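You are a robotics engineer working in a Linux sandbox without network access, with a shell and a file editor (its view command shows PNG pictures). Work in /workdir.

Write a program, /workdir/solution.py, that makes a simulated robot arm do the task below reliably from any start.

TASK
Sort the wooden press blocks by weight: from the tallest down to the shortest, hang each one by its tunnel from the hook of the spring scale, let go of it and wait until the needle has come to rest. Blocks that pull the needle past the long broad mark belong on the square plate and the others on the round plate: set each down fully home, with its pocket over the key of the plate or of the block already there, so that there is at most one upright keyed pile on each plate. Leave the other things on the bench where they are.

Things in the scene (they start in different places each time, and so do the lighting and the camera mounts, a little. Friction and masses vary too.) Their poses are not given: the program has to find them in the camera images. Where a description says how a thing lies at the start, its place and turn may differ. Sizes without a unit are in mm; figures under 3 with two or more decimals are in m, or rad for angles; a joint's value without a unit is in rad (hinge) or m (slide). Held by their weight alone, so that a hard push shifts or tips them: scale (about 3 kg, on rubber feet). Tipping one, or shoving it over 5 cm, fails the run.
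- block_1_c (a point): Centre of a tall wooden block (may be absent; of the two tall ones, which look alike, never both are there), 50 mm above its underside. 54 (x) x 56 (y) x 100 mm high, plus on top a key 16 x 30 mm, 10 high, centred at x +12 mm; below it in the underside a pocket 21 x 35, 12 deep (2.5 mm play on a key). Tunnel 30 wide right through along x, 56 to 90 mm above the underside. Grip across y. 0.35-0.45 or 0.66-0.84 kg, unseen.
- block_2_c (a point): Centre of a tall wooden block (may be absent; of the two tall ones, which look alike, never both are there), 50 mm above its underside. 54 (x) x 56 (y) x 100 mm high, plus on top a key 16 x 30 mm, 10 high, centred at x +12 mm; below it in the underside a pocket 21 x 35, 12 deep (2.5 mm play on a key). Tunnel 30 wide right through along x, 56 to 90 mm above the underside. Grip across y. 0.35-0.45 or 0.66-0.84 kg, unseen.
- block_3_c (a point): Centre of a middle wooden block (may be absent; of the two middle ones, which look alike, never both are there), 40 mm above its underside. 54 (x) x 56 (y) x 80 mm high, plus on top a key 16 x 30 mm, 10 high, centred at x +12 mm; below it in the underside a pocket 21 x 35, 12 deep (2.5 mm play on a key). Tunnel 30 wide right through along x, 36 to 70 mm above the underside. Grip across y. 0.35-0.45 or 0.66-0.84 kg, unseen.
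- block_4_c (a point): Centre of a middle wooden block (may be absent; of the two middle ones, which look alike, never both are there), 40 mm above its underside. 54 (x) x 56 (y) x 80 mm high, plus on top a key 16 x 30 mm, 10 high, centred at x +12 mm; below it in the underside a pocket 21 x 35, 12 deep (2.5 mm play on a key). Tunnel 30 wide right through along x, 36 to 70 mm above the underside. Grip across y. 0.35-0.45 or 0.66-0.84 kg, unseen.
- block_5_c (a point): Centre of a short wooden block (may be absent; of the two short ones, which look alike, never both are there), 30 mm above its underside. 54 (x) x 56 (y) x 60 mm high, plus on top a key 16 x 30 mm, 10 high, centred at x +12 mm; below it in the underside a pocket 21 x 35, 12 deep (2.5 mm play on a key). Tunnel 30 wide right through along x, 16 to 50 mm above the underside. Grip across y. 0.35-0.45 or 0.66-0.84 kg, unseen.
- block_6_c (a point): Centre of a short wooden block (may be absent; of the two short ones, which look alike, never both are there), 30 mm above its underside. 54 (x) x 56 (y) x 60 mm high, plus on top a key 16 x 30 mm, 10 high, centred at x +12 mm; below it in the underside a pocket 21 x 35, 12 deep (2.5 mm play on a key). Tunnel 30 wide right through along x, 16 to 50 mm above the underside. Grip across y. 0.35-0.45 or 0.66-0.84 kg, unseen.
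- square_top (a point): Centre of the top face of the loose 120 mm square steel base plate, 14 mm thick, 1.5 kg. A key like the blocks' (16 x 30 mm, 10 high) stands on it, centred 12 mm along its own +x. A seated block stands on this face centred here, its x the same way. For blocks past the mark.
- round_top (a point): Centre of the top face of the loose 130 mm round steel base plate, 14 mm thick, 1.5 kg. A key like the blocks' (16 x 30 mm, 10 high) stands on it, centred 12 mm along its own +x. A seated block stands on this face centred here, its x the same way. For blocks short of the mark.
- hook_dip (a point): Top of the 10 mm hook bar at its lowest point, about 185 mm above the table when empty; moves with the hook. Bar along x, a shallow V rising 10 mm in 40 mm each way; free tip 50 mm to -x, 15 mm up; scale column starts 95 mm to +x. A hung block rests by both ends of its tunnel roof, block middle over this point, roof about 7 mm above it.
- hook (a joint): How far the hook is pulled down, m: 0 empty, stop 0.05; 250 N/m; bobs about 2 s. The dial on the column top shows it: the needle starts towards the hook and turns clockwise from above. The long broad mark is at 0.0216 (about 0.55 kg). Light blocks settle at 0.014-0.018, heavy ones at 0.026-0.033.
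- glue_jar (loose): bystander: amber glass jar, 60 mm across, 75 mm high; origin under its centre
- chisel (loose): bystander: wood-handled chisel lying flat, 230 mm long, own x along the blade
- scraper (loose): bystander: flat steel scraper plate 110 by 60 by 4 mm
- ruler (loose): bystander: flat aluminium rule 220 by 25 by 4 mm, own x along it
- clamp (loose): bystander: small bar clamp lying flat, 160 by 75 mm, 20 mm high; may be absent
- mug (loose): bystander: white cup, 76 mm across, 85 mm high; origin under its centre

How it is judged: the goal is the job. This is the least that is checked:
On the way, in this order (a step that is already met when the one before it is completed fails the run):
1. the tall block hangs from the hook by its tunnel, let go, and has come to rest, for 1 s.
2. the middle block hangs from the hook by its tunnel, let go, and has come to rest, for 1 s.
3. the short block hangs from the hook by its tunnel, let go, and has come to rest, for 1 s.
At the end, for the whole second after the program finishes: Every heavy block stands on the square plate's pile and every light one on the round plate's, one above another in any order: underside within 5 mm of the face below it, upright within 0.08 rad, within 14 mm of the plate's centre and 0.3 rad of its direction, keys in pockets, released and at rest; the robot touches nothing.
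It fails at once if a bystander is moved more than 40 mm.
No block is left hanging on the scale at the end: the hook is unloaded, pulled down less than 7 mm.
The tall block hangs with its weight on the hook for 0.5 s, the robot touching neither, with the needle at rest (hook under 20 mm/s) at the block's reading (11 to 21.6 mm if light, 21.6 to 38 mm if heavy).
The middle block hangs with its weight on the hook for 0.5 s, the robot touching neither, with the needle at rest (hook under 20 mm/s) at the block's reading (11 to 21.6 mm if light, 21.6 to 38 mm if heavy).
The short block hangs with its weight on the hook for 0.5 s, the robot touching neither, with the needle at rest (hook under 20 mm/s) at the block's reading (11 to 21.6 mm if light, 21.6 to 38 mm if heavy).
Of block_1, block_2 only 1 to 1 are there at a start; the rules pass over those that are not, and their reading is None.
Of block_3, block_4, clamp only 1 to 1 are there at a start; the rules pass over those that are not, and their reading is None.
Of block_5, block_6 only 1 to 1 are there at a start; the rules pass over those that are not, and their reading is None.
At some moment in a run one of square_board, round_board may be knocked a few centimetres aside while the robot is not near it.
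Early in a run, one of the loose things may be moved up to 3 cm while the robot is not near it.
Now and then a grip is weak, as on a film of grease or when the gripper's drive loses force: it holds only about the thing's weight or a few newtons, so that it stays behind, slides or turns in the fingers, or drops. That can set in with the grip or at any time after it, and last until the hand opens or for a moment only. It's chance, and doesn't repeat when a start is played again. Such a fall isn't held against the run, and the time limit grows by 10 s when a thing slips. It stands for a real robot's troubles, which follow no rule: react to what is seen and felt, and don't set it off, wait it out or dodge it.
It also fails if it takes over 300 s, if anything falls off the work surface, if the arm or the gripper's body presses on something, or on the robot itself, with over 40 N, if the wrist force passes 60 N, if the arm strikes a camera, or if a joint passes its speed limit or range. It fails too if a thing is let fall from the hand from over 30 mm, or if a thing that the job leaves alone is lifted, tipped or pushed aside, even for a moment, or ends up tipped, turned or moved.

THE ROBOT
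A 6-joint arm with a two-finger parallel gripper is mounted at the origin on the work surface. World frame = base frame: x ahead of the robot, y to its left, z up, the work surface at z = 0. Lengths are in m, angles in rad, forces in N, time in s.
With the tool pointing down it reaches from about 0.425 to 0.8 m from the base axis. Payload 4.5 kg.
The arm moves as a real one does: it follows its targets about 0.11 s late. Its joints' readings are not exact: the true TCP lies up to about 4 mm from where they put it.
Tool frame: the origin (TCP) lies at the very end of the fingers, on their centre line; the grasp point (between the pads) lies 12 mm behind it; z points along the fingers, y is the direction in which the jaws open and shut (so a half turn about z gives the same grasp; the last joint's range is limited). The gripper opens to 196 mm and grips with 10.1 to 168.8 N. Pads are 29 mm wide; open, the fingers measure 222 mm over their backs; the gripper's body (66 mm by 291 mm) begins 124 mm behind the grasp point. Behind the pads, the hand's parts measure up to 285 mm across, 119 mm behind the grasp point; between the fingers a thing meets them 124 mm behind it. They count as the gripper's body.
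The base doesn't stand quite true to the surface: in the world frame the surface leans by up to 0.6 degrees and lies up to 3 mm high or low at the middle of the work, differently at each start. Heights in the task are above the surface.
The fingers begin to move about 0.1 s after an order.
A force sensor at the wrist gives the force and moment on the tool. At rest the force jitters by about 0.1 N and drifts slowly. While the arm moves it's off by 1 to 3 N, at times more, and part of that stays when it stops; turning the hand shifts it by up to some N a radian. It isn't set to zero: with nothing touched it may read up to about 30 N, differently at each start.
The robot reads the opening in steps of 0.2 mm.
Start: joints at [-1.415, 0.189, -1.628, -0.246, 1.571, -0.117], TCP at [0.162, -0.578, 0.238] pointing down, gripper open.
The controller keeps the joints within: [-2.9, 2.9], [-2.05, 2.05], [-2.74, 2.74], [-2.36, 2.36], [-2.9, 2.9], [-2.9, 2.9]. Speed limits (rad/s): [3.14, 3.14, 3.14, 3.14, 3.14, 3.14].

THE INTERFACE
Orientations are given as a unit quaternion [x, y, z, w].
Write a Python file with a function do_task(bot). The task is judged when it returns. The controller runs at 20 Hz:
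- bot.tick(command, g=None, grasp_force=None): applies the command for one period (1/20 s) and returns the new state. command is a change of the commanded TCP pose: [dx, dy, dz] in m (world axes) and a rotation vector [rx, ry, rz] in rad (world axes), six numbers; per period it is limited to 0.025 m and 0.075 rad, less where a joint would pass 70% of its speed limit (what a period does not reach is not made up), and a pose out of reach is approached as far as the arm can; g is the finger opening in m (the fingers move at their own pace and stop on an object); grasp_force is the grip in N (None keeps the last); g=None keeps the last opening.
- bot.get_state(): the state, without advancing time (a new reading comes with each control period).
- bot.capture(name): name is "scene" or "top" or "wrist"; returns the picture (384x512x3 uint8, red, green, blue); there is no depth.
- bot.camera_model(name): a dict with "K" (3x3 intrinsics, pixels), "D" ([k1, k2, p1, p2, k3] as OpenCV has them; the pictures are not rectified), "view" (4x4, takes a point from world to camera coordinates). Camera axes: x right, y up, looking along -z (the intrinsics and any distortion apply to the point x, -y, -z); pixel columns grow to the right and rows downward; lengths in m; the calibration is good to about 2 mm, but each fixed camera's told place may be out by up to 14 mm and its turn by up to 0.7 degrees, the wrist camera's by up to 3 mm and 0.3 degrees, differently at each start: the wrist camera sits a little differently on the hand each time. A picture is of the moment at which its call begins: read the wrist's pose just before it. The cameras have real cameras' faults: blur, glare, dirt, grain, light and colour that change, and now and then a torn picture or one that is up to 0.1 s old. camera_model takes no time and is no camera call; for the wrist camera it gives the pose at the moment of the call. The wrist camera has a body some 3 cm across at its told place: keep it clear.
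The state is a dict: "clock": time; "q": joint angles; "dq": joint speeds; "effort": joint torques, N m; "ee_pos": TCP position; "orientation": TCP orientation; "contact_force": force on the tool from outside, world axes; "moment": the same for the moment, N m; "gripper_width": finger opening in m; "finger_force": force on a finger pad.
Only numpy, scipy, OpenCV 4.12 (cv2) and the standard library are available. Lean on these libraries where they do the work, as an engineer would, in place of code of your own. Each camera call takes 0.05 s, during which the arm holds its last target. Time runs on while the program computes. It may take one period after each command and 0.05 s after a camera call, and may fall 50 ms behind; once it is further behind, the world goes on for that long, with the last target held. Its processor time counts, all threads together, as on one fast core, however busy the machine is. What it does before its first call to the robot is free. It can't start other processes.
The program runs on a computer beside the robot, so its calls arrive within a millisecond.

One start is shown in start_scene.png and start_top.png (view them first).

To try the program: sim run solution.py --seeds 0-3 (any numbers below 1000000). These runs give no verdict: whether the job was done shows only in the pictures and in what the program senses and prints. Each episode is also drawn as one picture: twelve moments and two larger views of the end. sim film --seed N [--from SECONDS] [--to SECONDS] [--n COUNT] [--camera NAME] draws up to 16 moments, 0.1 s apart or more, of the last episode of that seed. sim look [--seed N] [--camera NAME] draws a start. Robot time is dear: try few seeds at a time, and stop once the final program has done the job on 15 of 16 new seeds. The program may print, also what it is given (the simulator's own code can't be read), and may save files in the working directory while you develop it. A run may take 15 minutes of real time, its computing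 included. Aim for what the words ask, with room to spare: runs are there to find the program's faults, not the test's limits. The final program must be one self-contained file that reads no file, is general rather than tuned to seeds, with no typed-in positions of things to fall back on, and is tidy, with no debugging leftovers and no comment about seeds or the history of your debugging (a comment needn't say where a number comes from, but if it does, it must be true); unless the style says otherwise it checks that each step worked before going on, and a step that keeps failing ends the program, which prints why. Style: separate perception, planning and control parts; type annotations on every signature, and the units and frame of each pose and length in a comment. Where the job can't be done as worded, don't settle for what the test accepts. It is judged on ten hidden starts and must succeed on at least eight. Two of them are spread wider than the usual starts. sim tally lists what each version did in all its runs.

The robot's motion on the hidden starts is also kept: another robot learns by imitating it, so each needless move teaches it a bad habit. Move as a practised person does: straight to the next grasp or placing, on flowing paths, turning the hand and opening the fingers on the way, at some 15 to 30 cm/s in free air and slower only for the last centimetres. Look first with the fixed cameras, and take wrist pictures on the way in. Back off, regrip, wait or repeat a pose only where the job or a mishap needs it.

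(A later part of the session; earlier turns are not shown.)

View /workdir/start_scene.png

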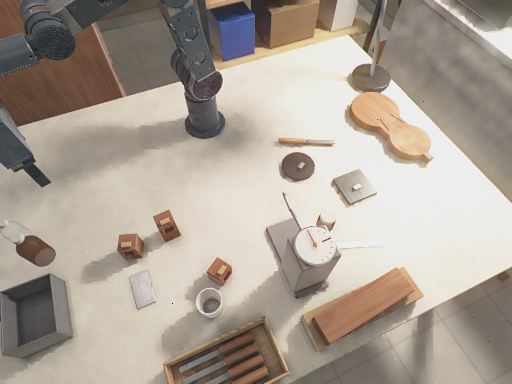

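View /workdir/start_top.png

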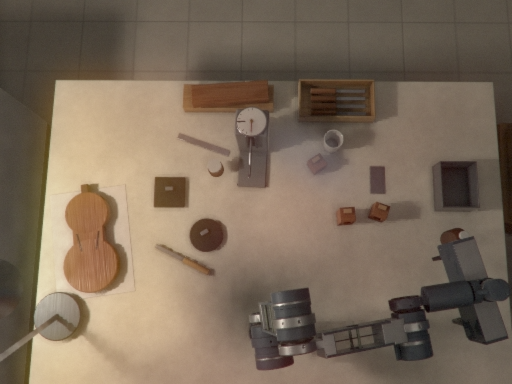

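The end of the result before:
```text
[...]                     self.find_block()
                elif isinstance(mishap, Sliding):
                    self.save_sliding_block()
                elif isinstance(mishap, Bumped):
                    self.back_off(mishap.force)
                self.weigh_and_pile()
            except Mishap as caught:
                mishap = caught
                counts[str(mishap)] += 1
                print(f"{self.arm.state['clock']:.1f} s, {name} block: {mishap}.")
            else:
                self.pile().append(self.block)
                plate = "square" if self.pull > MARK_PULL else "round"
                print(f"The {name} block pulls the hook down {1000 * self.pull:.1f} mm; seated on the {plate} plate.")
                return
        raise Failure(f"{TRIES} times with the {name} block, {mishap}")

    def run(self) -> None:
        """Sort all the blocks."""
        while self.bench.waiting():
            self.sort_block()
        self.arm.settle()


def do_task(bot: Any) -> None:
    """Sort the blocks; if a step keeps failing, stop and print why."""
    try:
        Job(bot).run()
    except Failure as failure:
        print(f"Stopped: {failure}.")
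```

```bash
cd /workdir; cat dev/common.py dev/ev.py; cat dev/ba.py; ls data | grep r_.*pkl; sim tally | tail -20
```

```text
import os; os.environ['OPENBLAS_NUM_THREADS']='1'
import sys,glob,pickle,time
exec(''.join(open(f).read() for f in sorted(glob.glob('/workdir/src/*.py'))))
np.set_printoptions(precision=4,suppress=True,linewidth=170)
def mkview(m,im): return View(np.asarray(im,np.float32),m['K'],m['D'],np.linalg.inv(m['view'])@np.diag([1,-1,-1,1.]))
def yaw(p): return np.arctan2(p[1,0],p[0,0])
def fmt(m): return '(%.3f %.3f %.2f|%.2f)'%(m.pose[0,3],m.pose[1,3],yaw(m.pose),m.score)
def draw(view,items,z=3,screens=None):
    im=cv2.resize(np.clip(view.image[...,::-1],0,255).astype(np.uint8),None,fx=z,fy=z,interpolation=cv2.INTER_CUBIC)
    for sh,p in items:
        for u in outline(view,sh,p,screens or boxes()).pixels: cv2.circle(im,tuple(((u+.5)*z-.5).round().astype(int)),1,(0,255,0),-1)
    return im

def load(seed): return pickle.load(open(f'/workdir/data/r_{seed}.pkl','rb'))
def img(seed,k): return np.array(np.load(f'/workdir/data/r_{seed}_{k//20}.npy',mmap_mode='r')[k%20])
SH={**BLOCKS,**PLATES,'scale':SCALE,'mug':MUG,'dial':DIAL_FROM_NEAR}
def evview(seed,shots,e): return mkview(shots[e['shot']][2],img(seed,e['shot']))._replace(camera=e['cam'])
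exec(open('/workdir/dev/common.py').read())
seed=sys.argv[1];ticks,shots,ev=load(seed)
t0,t1=(float(sys.argv[2]),float(sys.argv[3])) if len(sys.argv)>2 else (0,999)
ims={}
for e in ev:
    t=shots[e['shot']][1]['clock']
    if not t0<=t<=t1: continue
    m=e['m'];f=lambda p:'%7.1f %7.1f %6.1f y%6.3f'%(*p[:3,3]*1e3,yaw(p))
    print('%5.2f %-6s %s v%3.0f'%(t,e['name'],'H' if e['held'] else ' ',np.linalg.norm(e['vel'])*1e3),(f(m[0])+' t%5.0f%5.0f s%.2f'%(*m[0][:2,2]*1e3,m[2])+' sd %.1f %.1f %.1f'%tuple(np.sqrt(np.diag(m[1])[:3])*1e3)) if m else 'MISS','=>',f(e['pose']),int(e['ok']),'%.0fms'%(e['dt']*1e3))
    v=evview(seed,shots,e)
    im=ims.setdefault(e['shot'],cv2.putText(draw(v,[],1.25),'%.2f'%t,(5,20),0,.6,(255,0,0),2))
    for u in outline(v,SH[e['name']],m[0] if m else e['pose'],Boxes(*e['screens'])).pixels: cv2.circle(im,tuple(((u+.5)*1.25-.5).round().astype(int)),0,(0,200,0) if m else (0,0,255),-1)
L=[i[:340] for i in ims.values()];L=[L[int(k)] for k in np.linspace(0,len(L)-1,min(12,len(L)))];L+=[L[0]*0]*(-len(L)%3)
cv2.imwrite('pics/a.png',np.vstack([np.hstack(L[k:k+3]) for k in range(0,len(L),3)]))
exec(open('/workdir/dev/common.py').read())
P0=dict(bx0=-.045,bx1=.215,by=.055,bz0=.001,bz1=.012,cx0=.095,cx1=.195,cy=.054,cz=.2231,dx=.146,dz=.231,dr=.053,r0=.0155,r1=.0101,r2=.01,r3=.01,ma=1.512,br=.005)
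def shape(v):
    p=type('P',(),dict(zip(P0,v)))
    base=((p.bx0,-p.by,p.bz0),(p.bx1,p.by,p.bz1));col=((p.cx0,-p.cy,p.bz1),(p.cx1,p.cy,p.cz));D=np.array([p.dx,0,p.dz])
    e=[box_edges(base,DARK,.007),box_edges(col,PLAIN,.012),ring_edge(D,p.dr,Z,BRIGHT,.006*p.dr/.052)]
    bar=[(x,0,.18+r) for x,r in((-.05,p.r0),(-.04,p.r1),(0,0),(.04,p.r2),(.09,p.r3))];mk=np.array([-np.cos(p.ma),np.sin(p.ma),0])
    for s in(-1,1):
        e+=[line_edge(a,b,(Z,Z),PLAIN,.005,s*p.br) for a,b in itertools.pairwise(bar)];e.append(line_edge(D+.023*mk,D+.05*mk,(Z,Z),PLAIN,.004,s*.002))
    return Shape(np.concatenate(e),boxes(base,col,(D-(.036,.036,.008),D+(.036,.036,0)),((-.055,-.005,.175),(.095,.005,.2))),0)
F=[];poses=[]
for seed in sys.argv[1:]:
    P,out=pickle.load(open(f'data/sc_{seed}.pkl','rb'));S=shape(np.array(list(P0.values())));ms=[]
    for v,h in out:
        v=View(v[0].astype(np.float32),*v[1:]);scr=hand_boxes(.19).placed(h);F.append((len(poses),v,np.zeros(3),scr))
        ms.append(difference(locate(v,S,turned(P,(-.02,0,.02)),.03,STANDING,scr).pose,P))
    poses.append(nudged(P,*np.split(np.median(ms,0),2)))
v=np.array(list(P0.values()));lat=0;nP=len(v);nR=len(poses);fs=np.zeros((len(F),3));N=nP+1+6*nR+3*len(F)
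def pts(S,view,pose):
    eye=(view.camera[:3,3]-pose[:3,3])@pose[:3,:3];e=S.edges
    return transform(pose,e['point']+e['radius'][:,None]*unit(np.cross(e['tangent'],unit(eye-e['point']))))
from scipy.spatial import cKDTree
for reach in [3,3,3,3,2.5,2,2,2,1.5,1.5,1.5]:
    S=shape(v);dS=[shape(v+1e-7*np.eye(nP)[k]) for k in range(nP)];H=np.zeros((N,N));g=np.zeros(N);sc=[];V=[]
    for f,(r,view,vel,scr) in enumerate(F):
        view=view._replace(camera=nudged(view.camera,-vel*lat-fs[f]));V.append(view);o=outline(view,S,poses[r],scr)
        if len(o.points)<20: continue
        off,su=nearest_edges(view,o,reach);A=pts(S,view,poses[r]);ix=cKDTree(A).query(o.points)[1]
        sl=((view.project(o.points+1e-4*np.eye(3)[:,None])-o.pixels)*o.normals).sum(2).T/1e-4
        J=np.zeros((len(ix),N))
        for k in range(nP): J[:,k]=((pts(dS[k],view,poses[r])-A)[ix]*sl).sum(1)/1e-7
        J[:,nP]=sl@vel;J[:,nP+1+6*r:nP+7+6*r]=np.c_[sl,np.cross(o.points-poses[r][:3,3],sl)];c=nP+1+6*nR+3*f;J[:,c:c+3]=sl
        w=su/(1+(off/(.5*reach))**2);H+=J.T*w@J;g+=J.T@(w*off);sc.append(np.mean(su*np.exp(-.5*(off/.6)**2)))
    pr=np.r_[np.full(nP-2,.003),.1,.00001,.02,np.full(6*nR,.02),np.full(3*len(F),.001)]**-2.;g[nP+1+6*nR:]-=fs.ravel()/.001**2
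    d=np.linalg.solve(H+np.diag(pr),g);v+=d[:nP];lat+=d[nP];fs+=d[nP+1+6*nR:].reshape(-1,3)
    poses=[nudged(p,*np.split(d[nP+1+6*r:nP+7+6*r],2)) for r,p in enumerate(poses)]
    print(reach,np.mean(sc).round(3),end='; ')
print('\n',dict(zip(P0,v.round(4).tolist())),lat)
for p in poses: print(difference(p,np.eye(4)))
L=[draw(V[f],[(S,poses[F[f][0]])],2,F[f][3])[:520,:800] for f in (0,4,9,13,16,29)]
cv2.imwrite('pics/a.png',np.vstack([np.hstack(L[k:k+2]) for k in (0,2,4)]))
r_15.pkl
r_20.pkl
r_21.pkl
r_23.pkl
r_24.pkl
r_9.pkl
versions 1-41: 64 runs
version 42, dev/w15.py: 1 runs, on seeds 15; peak wrist force 68 N, highest fall 75 mm, largest shift of a thing to be left alone 0 mm
version 43, dev/w10.py: 1 runs, on seeds 10; peak wrist force 11 N, highest fall 83 mm, largest shift of a thing to be left alone 0 mm
version 44, dev/w9.py: 1 runs, on seeds 9; peak wrist force 12 N, highest fall 60 mm, largest shift of a thing to be left alone 178 mm
version 45, dev/w21.py: 1 runs, on seeds 21; peak wrist force 57 N, highest fall 76 mm, largest shift of a thing to be left alone 0 mm
version 46, dev/w17.py: 1 runs, on seeds 17; peak wrist force 9 N, highest fall 0 mm, largest shift of a thing to be left alone 0 mm
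version 47, dev/w20.py: 1 runs, on seeds 20; peak wrist force 20 N, highest fall 96 mm, largest shift of a thing to be left alone 0 mm
version 48, dev/w20.py: 1 runs, on seeds 20; peak wrist force 12 N, highest fall 84 mm, largest shift of a thing to be left alone 0 mm
version 49, dev/w15.py: 1 runs, on seeds 15; peak wrist force 10 N, highest fall 0 mm, largest shift of a thing to be left alone 0 mm
version 50, dev/w9.py: 1 runs, on seeds 9; peak wrist force 14 N, highest fall 73 mm, largest shift of a thing to be left alone 39 mm
version 51, dev/w21.py: 1 runs, on seeds 21; peak wrist force 13 N, highest fall 72 mm, largest shift of a thing to be left alone 0 mm
version 52, dev/w23.py: 1 runs, on seeds 23; peak wrist force 15 N, highest fall 11 mm, largest shift of a thing to be left alone 0 mm
version 53, dev/w24.py: 1 runs, on seeds 24; peak wrist force 12 N, highest fall 35 mm, largest shift of a thing to be left alone 0 mm
The program as it stands hasn't run.
```

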